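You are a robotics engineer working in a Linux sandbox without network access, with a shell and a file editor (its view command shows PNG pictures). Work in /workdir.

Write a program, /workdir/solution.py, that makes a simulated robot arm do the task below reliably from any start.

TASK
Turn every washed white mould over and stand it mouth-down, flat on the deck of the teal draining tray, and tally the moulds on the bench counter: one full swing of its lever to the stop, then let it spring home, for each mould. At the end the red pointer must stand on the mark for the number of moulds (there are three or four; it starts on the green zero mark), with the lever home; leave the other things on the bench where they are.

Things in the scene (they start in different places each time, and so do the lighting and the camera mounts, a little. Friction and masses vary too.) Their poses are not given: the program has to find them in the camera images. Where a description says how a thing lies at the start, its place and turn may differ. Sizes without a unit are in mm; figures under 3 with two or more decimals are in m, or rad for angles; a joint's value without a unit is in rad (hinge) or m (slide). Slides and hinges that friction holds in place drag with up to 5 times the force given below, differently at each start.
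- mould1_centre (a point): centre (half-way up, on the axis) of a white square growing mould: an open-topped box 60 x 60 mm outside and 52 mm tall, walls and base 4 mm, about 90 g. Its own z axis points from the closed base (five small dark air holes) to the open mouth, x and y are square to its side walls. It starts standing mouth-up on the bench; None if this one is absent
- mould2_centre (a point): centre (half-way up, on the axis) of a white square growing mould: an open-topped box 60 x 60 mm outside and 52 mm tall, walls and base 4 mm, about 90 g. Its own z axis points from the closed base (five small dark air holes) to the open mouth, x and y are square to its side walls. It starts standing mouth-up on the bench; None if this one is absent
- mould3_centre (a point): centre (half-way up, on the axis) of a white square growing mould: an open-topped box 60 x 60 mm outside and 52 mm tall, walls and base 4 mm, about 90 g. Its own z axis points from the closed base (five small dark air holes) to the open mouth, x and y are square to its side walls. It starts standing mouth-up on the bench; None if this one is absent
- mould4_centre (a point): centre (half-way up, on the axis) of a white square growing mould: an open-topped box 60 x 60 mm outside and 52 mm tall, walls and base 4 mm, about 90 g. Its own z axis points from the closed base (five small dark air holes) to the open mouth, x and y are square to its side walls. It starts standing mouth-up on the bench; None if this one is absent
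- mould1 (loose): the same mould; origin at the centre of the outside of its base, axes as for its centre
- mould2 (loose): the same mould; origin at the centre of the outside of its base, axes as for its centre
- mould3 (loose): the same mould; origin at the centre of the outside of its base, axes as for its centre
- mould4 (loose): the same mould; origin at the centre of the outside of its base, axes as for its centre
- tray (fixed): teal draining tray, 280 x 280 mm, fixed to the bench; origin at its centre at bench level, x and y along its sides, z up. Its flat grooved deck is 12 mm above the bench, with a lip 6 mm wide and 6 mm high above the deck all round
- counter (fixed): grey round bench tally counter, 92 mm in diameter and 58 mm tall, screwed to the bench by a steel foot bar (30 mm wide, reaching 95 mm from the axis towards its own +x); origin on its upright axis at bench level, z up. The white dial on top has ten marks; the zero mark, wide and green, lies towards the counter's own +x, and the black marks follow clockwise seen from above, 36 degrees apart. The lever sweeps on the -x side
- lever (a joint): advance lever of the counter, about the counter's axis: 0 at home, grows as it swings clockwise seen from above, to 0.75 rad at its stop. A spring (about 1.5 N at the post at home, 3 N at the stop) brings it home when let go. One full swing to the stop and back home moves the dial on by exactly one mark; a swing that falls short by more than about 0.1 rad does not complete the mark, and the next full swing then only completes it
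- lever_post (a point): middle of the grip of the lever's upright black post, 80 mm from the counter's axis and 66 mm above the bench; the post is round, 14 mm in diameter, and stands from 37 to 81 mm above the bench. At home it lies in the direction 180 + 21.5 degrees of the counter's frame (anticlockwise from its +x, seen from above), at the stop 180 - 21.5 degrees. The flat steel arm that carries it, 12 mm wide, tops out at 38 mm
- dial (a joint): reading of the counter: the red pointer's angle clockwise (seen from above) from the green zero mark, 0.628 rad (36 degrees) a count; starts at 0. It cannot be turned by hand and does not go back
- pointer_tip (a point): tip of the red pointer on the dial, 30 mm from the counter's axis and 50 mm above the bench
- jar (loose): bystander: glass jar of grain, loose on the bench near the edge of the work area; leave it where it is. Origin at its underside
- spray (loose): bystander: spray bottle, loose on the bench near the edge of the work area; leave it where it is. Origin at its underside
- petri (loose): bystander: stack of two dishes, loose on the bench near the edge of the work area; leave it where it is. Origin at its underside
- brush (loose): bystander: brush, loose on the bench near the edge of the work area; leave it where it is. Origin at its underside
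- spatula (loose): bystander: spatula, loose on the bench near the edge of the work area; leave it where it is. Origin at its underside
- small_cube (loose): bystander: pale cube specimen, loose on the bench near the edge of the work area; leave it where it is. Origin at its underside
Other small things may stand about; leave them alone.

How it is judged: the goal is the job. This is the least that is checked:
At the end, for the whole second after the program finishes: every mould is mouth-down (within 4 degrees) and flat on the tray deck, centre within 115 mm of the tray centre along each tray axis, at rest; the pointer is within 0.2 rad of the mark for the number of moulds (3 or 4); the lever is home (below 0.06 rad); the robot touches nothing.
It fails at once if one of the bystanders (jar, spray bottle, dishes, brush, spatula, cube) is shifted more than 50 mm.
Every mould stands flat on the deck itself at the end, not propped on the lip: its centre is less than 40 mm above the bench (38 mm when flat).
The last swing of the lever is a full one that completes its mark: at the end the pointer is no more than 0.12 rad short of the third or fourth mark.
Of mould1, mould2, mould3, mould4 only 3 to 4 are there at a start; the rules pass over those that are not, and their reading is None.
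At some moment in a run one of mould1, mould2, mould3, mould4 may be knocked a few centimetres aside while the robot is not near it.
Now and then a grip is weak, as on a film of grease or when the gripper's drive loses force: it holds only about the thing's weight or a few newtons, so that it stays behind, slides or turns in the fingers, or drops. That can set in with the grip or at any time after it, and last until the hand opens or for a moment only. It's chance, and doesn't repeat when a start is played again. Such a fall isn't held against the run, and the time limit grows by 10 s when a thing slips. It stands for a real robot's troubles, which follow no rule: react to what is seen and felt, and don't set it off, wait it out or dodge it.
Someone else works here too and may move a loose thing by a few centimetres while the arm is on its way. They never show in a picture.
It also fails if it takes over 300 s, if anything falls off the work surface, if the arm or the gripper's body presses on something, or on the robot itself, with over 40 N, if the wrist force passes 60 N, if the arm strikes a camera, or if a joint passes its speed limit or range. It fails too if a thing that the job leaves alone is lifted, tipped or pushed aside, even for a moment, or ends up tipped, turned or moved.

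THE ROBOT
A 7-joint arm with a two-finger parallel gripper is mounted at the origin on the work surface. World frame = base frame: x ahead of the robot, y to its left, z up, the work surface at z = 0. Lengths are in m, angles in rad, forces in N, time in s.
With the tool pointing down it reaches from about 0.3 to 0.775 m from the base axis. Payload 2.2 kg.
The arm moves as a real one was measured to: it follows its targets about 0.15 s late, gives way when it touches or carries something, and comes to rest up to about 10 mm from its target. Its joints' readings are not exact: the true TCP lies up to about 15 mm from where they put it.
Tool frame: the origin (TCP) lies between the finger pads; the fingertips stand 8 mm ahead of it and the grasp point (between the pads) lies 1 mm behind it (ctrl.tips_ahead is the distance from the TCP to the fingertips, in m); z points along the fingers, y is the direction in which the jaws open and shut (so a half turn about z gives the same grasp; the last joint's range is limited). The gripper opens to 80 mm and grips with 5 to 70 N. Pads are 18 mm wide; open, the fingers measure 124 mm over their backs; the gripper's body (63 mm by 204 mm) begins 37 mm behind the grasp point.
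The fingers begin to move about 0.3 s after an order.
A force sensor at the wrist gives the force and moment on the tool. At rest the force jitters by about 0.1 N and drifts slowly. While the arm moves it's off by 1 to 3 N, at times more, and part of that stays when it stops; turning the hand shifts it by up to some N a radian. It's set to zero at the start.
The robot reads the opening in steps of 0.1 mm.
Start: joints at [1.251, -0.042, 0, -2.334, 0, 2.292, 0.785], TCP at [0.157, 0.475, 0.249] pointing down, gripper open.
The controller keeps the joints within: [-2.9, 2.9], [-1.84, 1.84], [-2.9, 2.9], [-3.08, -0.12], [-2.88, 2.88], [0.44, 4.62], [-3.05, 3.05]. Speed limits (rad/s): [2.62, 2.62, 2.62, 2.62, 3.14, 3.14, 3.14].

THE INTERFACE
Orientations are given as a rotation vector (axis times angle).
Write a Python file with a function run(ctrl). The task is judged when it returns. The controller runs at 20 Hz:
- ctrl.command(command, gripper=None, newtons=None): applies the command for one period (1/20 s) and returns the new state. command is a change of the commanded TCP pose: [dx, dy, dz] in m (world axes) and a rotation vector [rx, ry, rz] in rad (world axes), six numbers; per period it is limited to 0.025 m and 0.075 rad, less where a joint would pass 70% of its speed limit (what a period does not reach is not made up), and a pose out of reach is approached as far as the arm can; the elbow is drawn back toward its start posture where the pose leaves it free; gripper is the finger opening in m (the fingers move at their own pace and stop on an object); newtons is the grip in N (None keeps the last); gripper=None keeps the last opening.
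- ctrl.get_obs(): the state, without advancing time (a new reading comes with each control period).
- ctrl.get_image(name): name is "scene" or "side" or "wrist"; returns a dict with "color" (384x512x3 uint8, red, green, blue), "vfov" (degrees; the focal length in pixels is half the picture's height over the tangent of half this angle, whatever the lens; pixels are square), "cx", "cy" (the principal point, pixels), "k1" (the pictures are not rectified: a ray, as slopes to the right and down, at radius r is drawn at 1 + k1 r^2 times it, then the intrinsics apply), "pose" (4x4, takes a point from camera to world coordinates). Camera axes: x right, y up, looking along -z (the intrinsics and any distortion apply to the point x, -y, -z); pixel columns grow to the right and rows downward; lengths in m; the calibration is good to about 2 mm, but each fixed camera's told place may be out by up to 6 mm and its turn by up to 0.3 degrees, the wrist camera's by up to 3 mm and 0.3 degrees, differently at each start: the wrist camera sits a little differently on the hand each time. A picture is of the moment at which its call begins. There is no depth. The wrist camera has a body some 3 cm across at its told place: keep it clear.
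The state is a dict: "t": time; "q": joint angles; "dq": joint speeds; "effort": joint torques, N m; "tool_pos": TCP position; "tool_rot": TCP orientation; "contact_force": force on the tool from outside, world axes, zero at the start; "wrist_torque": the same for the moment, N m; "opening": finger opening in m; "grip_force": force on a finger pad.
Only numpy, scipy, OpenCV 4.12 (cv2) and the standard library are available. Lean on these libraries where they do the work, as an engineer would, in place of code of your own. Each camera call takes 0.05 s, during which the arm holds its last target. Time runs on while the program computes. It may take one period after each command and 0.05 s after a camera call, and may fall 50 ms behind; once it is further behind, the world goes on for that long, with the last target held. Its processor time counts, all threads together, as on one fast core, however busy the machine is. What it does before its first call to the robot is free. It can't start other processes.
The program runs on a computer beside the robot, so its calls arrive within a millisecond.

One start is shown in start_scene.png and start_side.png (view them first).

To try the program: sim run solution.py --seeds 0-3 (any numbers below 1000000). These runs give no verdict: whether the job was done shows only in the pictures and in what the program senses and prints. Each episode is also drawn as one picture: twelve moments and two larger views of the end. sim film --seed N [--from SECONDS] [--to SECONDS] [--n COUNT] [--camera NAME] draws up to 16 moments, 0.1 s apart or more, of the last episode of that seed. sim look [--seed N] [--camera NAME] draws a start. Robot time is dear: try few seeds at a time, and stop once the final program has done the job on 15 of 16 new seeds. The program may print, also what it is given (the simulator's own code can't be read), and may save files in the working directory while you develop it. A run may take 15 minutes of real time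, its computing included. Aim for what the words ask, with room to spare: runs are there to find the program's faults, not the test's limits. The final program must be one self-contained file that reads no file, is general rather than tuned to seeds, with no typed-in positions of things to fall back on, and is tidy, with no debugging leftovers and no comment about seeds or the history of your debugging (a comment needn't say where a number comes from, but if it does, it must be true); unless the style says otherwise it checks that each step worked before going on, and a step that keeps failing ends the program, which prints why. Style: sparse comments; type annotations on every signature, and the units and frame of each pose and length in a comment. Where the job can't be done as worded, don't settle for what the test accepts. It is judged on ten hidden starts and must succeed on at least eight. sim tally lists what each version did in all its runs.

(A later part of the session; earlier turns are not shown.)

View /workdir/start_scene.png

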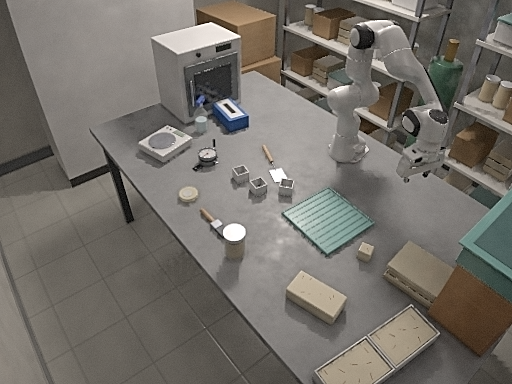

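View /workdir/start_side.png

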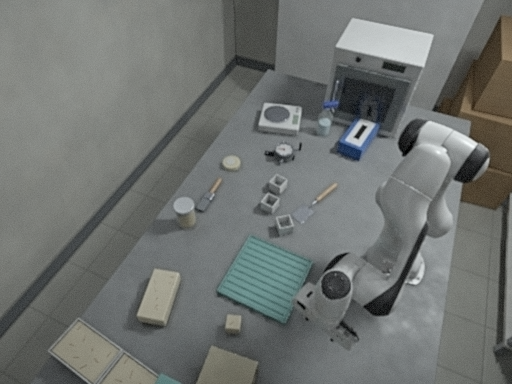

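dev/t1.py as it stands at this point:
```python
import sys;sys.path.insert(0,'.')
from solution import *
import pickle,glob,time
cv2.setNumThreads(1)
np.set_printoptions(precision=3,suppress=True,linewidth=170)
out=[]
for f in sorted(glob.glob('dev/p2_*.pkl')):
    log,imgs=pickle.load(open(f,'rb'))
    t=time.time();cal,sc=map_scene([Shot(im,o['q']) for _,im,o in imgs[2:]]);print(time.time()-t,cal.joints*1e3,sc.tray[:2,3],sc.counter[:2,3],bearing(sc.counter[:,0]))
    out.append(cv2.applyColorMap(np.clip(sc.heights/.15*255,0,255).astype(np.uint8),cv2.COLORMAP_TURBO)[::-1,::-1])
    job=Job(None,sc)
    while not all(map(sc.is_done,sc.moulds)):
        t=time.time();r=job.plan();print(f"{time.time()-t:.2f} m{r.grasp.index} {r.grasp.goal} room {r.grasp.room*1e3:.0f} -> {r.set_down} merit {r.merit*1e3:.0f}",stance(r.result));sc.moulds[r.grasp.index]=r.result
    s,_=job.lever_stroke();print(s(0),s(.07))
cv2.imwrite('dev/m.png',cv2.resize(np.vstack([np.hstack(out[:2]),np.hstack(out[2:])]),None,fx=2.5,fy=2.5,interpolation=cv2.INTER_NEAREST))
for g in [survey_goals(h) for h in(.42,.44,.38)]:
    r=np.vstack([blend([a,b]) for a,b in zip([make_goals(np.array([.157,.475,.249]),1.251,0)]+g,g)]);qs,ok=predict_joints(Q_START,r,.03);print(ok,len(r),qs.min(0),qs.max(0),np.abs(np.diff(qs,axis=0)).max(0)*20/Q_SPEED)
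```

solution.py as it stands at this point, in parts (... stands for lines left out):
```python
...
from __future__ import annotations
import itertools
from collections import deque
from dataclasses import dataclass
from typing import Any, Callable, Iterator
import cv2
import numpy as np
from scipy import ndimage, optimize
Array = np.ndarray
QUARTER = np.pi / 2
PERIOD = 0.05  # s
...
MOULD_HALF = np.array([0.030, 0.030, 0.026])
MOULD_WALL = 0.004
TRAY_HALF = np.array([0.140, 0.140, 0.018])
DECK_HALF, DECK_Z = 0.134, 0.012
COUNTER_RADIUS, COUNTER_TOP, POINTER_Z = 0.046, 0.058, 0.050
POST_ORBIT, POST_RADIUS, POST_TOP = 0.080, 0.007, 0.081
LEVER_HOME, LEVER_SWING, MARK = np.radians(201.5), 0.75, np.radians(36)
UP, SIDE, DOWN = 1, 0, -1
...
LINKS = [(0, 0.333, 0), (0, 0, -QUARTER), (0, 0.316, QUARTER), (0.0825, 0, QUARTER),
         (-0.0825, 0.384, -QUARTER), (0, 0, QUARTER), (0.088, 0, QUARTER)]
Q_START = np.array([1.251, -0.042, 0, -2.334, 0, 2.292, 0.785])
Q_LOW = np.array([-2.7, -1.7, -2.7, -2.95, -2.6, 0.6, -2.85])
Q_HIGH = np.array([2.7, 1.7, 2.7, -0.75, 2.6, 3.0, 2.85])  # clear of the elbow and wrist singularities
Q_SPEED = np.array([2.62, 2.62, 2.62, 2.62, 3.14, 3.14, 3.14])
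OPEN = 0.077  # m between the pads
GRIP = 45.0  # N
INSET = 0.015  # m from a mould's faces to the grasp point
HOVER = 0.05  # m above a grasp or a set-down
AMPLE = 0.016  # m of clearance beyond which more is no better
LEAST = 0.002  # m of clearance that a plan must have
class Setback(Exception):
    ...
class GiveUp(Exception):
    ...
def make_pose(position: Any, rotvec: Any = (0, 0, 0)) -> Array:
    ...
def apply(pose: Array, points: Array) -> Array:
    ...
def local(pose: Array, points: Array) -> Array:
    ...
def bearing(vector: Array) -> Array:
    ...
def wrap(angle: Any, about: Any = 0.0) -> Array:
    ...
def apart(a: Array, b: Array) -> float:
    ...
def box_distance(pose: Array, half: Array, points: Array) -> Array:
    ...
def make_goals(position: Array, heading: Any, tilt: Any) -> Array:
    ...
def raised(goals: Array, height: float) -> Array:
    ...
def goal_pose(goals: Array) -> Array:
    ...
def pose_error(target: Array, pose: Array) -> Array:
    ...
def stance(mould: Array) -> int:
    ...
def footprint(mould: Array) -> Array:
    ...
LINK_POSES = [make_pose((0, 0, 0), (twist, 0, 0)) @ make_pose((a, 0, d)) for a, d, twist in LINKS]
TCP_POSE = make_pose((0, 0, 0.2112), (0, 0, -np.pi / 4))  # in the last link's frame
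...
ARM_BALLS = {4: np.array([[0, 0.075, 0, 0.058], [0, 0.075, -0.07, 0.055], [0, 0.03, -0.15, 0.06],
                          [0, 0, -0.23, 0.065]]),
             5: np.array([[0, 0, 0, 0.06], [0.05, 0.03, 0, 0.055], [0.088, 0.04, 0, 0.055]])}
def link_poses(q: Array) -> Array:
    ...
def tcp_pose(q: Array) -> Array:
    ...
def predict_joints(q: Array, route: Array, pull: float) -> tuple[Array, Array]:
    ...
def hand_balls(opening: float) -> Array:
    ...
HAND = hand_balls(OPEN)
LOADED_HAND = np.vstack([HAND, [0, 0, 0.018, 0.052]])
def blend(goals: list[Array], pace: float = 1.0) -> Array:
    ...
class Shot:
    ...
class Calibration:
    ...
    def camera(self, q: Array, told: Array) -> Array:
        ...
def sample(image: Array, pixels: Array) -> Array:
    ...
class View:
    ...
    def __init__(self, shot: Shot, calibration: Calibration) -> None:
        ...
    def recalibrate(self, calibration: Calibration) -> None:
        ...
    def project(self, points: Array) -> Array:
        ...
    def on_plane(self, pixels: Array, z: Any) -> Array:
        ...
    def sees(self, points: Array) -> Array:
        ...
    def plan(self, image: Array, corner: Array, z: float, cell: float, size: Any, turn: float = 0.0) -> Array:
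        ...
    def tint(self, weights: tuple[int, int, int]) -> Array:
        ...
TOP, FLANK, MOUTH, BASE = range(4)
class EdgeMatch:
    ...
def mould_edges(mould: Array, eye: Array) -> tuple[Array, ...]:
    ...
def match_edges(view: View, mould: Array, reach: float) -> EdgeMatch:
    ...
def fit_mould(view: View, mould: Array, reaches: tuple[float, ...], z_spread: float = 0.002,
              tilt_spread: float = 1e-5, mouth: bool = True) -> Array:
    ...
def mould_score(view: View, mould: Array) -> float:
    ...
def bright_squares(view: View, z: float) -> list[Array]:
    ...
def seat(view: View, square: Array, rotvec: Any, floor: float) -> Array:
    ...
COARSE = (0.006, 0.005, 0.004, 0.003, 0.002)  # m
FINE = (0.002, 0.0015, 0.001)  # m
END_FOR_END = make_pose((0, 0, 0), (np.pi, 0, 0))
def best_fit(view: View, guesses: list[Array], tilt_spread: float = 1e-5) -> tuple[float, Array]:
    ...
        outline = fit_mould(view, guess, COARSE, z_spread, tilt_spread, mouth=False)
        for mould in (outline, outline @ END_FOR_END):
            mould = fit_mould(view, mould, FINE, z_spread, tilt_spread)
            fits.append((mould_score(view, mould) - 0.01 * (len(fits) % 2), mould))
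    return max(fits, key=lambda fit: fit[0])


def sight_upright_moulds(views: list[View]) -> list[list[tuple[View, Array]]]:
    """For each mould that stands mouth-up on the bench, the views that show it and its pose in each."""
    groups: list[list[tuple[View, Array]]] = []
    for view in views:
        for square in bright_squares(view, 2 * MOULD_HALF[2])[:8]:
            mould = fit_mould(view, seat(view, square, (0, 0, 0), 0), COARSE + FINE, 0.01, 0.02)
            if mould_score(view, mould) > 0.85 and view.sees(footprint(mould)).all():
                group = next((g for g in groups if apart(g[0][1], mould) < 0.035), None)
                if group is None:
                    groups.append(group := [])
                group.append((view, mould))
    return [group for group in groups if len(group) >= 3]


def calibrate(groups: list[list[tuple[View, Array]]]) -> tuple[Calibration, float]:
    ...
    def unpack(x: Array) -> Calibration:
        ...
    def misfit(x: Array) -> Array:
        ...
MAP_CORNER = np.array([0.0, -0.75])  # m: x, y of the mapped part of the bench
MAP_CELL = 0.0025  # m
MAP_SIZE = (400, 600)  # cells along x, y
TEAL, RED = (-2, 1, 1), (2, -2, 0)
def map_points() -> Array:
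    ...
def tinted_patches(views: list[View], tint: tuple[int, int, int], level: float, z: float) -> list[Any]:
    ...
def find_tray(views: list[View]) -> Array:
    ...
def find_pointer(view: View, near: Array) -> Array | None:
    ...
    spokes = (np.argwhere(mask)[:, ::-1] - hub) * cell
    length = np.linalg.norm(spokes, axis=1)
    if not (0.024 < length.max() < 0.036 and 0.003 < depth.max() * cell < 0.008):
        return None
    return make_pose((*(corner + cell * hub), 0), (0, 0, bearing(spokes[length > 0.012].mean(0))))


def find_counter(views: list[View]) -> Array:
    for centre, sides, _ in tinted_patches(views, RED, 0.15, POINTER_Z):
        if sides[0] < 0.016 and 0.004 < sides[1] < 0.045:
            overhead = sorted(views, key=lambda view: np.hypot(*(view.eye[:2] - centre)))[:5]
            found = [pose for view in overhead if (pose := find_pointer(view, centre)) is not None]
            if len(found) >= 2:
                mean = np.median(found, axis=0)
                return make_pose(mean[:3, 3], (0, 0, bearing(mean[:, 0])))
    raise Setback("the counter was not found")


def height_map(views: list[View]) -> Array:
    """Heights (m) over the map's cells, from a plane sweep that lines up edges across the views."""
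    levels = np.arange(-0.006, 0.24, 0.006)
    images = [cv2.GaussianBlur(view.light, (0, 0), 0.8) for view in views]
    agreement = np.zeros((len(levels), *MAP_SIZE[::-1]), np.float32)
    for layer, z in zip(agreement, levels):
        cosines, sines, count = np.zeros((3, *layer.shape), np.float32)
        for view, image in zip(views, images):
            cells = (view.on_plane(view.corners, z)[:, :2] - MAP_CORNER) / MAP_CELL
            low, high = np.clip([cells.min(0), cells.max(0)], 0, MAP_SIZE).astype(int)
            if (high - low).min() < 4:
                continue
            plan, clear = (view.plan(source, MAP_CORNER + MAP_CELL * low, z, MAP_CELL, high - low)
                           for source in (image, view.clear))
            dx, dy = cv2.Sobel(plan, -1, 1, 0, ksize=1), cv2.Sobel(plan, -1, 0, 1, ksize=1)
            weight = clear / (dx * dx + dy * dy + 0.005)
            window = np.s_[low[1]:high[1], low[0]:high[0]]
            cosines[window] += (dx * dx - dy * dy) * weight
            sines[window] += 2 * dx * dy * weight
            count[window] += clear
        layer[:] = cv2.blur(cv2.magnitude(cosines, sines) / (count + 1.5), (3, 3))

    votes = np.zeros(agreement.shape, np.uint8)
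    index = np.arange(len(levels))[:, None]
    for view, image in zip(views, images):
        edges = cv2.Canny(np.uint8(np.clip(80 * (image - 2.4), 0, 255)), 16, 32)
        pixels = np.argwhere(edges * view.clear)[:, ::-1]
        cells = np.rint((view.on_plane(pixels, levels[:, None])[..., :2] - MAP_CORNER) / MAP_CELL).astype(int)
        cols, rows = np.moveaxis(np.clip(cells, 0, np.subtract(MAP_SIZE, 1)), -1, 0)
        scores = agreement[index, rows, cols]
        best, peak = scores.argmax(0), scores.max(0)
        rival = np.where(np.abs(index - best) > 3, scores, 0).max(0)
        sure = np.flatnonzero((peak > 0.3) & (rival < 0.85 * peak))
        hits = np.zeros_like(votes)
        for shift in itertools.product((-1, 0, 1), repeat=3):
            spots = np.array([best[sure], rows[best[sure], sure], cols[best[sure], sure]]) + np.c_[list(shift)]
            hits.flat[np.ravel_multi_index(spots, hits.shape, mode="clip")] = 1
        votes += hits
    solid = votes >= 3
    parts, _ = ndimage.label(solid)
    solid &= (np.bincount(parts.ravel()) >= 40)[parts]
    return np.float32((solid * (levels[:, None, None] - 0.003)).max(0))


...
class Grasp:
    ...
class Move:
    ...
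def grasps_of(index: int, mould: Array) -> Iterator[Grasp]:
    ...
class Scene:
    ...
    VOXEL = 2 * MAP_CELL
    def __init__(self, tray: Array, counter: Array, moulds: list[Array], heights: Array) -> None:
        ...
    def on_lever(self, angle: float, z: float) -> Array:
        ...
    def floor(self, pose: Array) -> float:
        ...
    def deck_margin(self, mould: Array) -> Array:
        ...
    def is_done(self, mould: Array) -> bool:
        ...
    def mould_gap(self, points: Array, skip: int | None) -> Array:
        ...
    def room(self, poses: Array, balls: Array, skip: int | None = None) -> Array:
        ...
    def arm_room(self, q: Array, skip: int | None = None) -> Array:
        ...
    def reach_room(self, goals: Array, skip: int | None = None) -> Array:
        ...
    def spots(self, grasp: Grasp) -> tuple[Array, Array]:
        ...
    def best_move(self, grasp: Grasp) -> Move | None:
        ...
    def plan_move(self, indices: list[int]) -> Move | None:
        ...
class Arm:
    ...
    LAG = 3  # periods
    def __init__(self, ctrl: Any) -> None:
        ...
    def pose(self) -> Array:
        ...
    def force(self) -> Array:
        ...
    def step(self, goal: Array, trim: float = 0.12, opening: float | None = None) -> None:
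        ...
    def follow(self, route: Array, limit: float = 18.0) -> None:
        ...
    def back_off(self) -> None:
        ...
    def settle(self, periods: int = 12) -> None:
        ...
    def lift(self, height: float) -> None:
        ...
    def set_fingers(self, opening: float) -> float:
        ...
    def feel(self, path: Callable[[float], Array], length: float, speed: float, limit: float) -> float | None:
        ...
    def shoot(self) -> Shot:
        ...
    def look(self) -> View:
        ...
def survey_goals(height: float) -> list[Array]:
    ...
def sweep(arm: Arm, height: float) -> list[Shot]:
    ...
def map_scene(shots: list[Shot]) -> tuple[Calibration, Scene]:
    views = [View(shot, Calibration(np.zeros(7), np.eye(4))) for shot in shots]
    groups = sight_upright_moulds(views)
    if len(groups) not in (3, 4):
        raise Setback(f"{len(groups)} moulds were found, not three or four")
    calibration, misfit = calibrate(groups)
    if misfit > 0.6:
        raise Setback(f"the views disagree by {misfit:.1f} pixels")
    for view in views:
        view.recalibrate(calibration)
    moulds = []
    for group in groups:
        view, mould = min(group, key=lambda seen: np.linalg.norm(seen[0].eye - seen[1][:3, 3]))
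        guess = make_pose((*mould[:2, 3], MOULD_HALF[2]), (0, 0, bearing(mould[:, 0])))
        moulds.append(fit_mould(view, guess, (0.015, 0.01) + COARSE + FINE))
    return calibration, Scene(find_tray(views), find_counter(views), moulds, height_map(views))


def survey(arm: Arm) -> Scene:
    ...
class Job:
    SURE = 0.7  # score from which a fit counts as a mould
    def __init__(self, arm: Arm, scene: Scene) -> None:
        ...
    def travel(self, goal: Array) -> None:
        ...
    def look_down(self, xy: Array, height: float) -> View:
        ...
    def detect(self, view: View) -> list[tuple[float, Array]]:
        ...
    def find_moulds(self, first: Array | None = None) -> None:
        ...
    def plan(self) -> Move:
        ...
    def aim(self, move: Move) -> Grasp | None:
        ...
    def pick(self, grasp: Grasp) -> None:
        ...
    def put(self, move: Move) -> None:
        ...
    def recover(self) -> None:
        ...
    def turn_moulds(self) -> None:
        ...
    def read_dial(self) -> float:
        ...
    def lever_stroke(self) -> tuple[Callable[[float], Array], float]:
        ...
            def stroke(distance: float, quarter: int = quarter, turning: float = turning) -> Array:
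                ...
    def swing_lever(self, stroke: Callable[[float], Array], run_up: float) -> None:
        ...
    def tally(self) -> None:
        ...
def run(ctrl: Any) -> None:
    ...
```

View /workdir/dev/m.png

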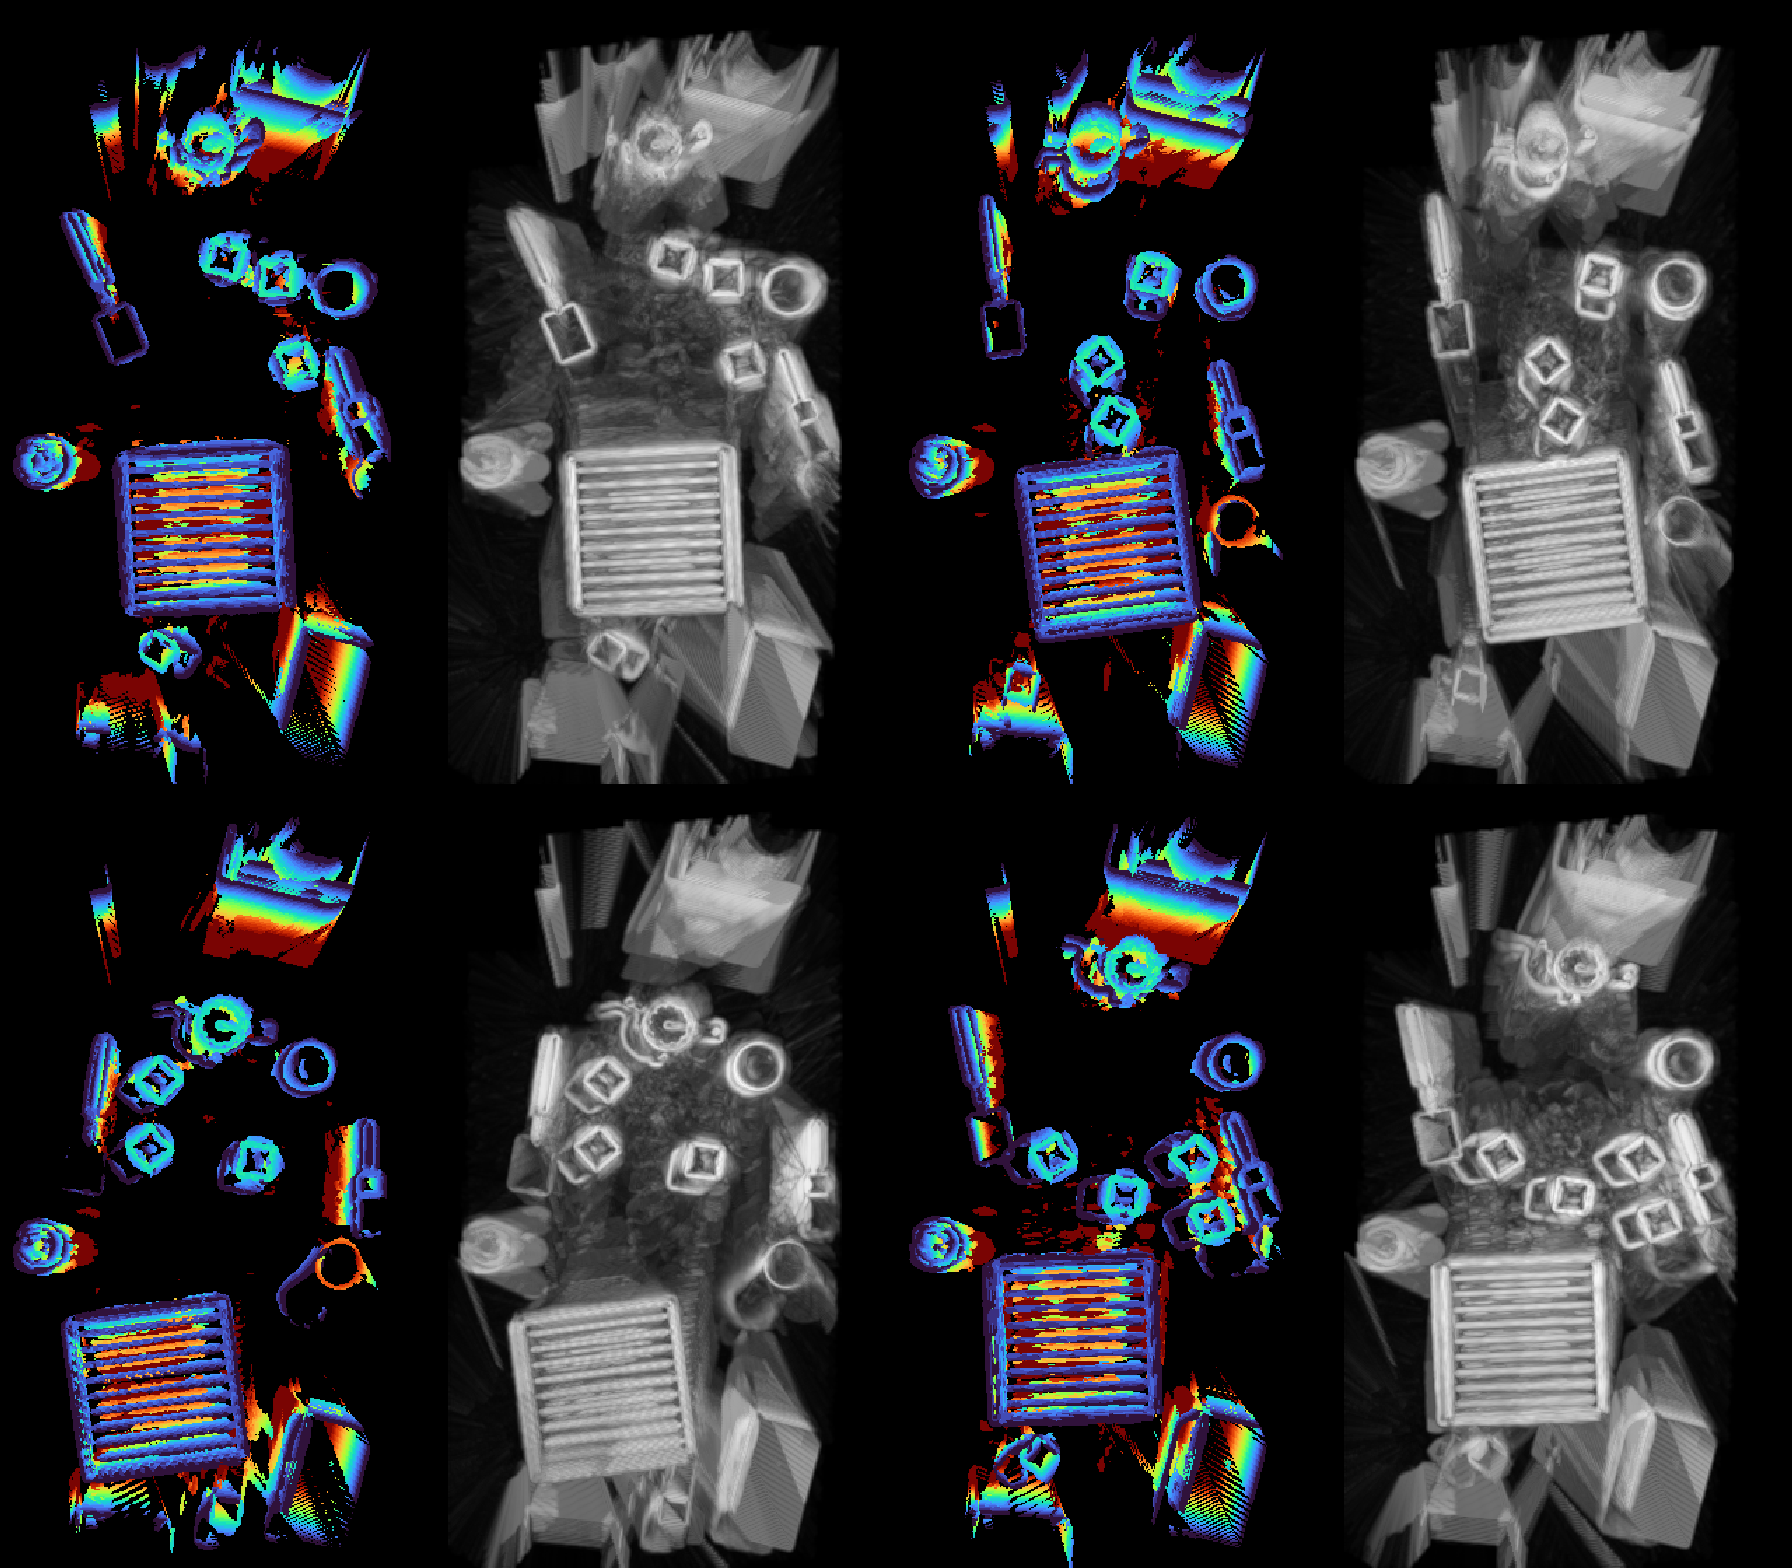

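```bash
cd /workdir; wc -l solution.py; cat > dev/t1.py <<'E'
import sys;sys.path.insert(0,'.')
from solution import *
import solution as S
import pickle,glob,time
cv2.setNumThreads(1)
np.set_printoptions(precision=3,suppress=True,linewidth=170)
for n in('sight_upright_moulds','calibrate','find_tray','find_counter','height_map'):
    def w(n,f):
        def g(*a):
            t=time.time();r=f(*a);print(f'{n} {time.time()-t:.2f}',[len(x) for x in r] if n[0]=='s' else r[1] if n[0]=='c' else '',end='; ');return r
        return g
    setattr(S,n,w(n,getattr(S,n)))
out=[]
for f in sys.argv[1:]:
    d=pickle.load(open(f,'rb'))
    shots=[Shot(im,o['q']) for _,im,o in d[1][2:]] if len(d)==2 else [Shot(im,o['q']) for im,o in d[1][:22]]
    t=time.time();cal,sc=map_scene(shots);print('\n',f,time.time()-t,cal.joints*1e3,cal.mount[:3,3]*1e3,sc.tray[:2,3],sc.counter[:2,3],bearing(sc.counter[:,0]))
    pickle.dump((cal,sc),open(f.replace('.pkl','.scene'),'wb'))
    im=cv2.applyColorMap(np.clip(sc.heights/.15*255,0,255).astype(np.uint8),cv2.COLORMAP_TURBO)
    im=cv2.resize(im,None,fx=3,fy=3,interpolation=cv2.INTER_NEAREST)
    for T,h in [(m,.03) for m in sc.moulds]+[(sc.tray,.14)]:
        p=apply(T,np.array([[h,h,0],[h,-h,0],[-h,-h,0],[-h,h,0]]))[:,:2];cv2.polylines(im,[np.int32((p-MAP_CORNER)/.005*3+1)[:,::-1]],True,(255,255,255))
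    out.append(im[::-1,::-1][:520])
    job=Job(None,sc)
    try:
      while not all(map(sc.is_done,sc.moulds)):
        t=time.time();r=job.plan();print(f"{time.time()-t:.2f} m{r.grasp.index} {r.grasp.goal} room {r.grasp.room*1e3:.0f} -> {r.set_down} merit {r.merit*1e3:.0f}",stance(r.result));sc.moulds[r.grasp.index]=r.result
      s,_=job.lever_stroke();print(s(0),s(.07))
    except (Setback,GiveUp) as e:print('FAIL',e)
if len(out)%2:out.append(out[0]*0)
cv2.imwrite('dev/m.png',np.vstack([np.hstack(out[i:i+2]) for i in range(0,len(out),2)]))
for g in [survey_goals(h) for h in(.42,)]:
    r=np.vstack([blend([a,b]) for a,b in zip([make_goals(np.array([.157,.475,.249]),1.251,0)]+g,g)]);qs,ok=predict_joints(Q_START,r,.03);print(ok,len(r),qs.min(0),qs.max(0),np.abs(np.diff(qs,axis=0)).max(0)*20/Q_SPEED)
E
OMP_NUM_THREADS=1 python3 dev/t1.py dev/p2*.pkl
```

View /workdir/dev/m.png

```text
1135 solution.py
sight_upright_moulds 1.87 [8, 8, 6]; calibrate 0.07 0.26809372018780664; find_tray 0.13 ; find_counter 0.16 ; height_map 2.39 ; 
 dev/p2_18488660.pkl 5.33666467666626 [ 2.351  4.65   1.699 -3.307 12.96  -6.98   3.728] [ 4.297  6.777 -3.308] [0.518 0.237] [ 0.523 -0.447] -0.2355413624128827
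0.10 m0 [ 0.663 -0.21   0.037  0.012  0.349] room 9 -> [ 0.517  0.226  0.057  1.512 -1.222] merit 17 0
0.05 m0 [0.519 0.248 0.057 1.512 0.524] room 16 -> [ 0.582  0.298  0.049  1.512 -1.047] merit 32 -1
0.07 m1 [ 0.569 -0.241  0.037  0.256  0.524] room 3 -> [ 0.515  0.186  0.057  1.512 -1.047] merit 10 0
0.04 m1 [0.516 0.208 0.057 1.512 0.524] room 16 -> [ 0.462  0.305  0.049  1.512 -1.047] merit 31 -1
FAIL no mould can be gripped and set down with room to spare
sight_upright_moulds 2.39 [11, 7, 9]; calibrate 0.09 0.1517438038310459; find_tray 0.14 ; find_counter 0.16 ; height_map 2.70 ; 
 dev/p2_18499681.pkl 6.492090225219727 [ 2.441  6.53   1.495 -2.444 15.34  -6.682  0.937] [ 3.374  8.127 -2.488] [0.533 0.259] [ 0.509 -0.444] -0.23555076736385352
0.13 m2 [ 0.625 -0.212  0.037  0.24   0.524] room 9 -> [ 0.532  0.248  0.057  1.435 -1.047] merit 18 0
0.05 m2 [0.535 0.27  0.057 1.435 0.524] room 16 -> [ 0.482  0.331  0.049  1.435 -1.047] merit 32 -1
0.10 m1 [ 0.531 -0.071  0.037 -0.676  0.524] room 4 -> [ 0.526  0.208  0.057  1.435 -1.047] merit 14 0
0.05 m1 [0.529 0.23  0.057 1.435 0.524] room 16 -> [ 0.601  0.315  0.049  1.435 -1.047] merit 31 -1
FAIL no mould can be gripped and set down with room to spare
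sight_upright_moulds 2.07 [13, 6, 6]; calibrate 0.10 0.29609333366967405; find_tray 0.14 ; find_counter 0.18 ; height_map 2.53 ; 
 dev/p2_18512011.pkl 5.867975473403931 [ 3.193  5.015  2.312 -5.447 14.965 -5.866  2.122] [ 4.417  8.74  -1.272] [0.438 0.369] [ 0.549 -0.275] 0.1444453120143018
0.09 m0 [ 0.615 -0.049  0.037 -1.43   0.524] room 5 -> [ 0.449  0.368  0.057  3.    -1.047] merit 14 0
0.05 m0 [0.427 0.371 0.057 3.    0.524] room 16 -> [ 0.382  0.438  0.049  3.    -1.047] merit 32 -1
0.07 m2 [ 0.451 -0.166  0.037  0.735  0.349] room 2 -> [ 0.483  0.323  0.057  3.    -1.222] merit 8 0
0.04 m2 [0.461 0.326 0.057 3.    0.524] room 16 -> [ 0.365  0.319  0.049  3.    -1.047] merit 31 -1
FAIL no mould can be gripped and set down with room to spare
sight_upright_moulds 2.47 [12, 7, 6, 5]; calibrate 0.09 0.21018065831933086; find_tray 0.14 ; find_counter 0.17 ; height_map 2.73 ; 
 dev/p2_18525314.pkl 6.451940298080444 [ 1.636  3.244  2.736 -4.862 13.407 -4.914  2.864] [ 4.901  5.082 -0.453] [0.476 0.283] [ 0.575 -0.378] 0.18200165641040256
0.14 m2 [ 0.694 -0.027  0.037  0.92   0.436] room 8 -> [ 0.476  0.272  0.057  1.525 -1.134] merit 18 0
0.06 m2 [0.477 0.294 0.057 1.525 0.524] room 16 -> [ 0.539  0.345  0.049  1.525 -1.047] merit 32 -1
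0.17 m3 [ 0.712  0.057  0.037 -1.942  0.524] room 5 -> [ 0.474  0.232  0.057  1.525 -1.047] merit 15 0
0.05 m3 [0.475 0.254 0.057 1.525 0.524] room 16 -> [ 0.419  0.351  0.049  1.525 -1.047] merit 31 -1
FAIL no mould can be gripped and set down with room to spare
True 182 [-0.432 -1.023 -0.768 -2.814 -0.444  2.295  0.135] [ 1.251  0.124  0.22  -1.861  0.405  2.535  1.502] [0.317 0.543 0.219 0.481 0.435 0.15  0.329]
```

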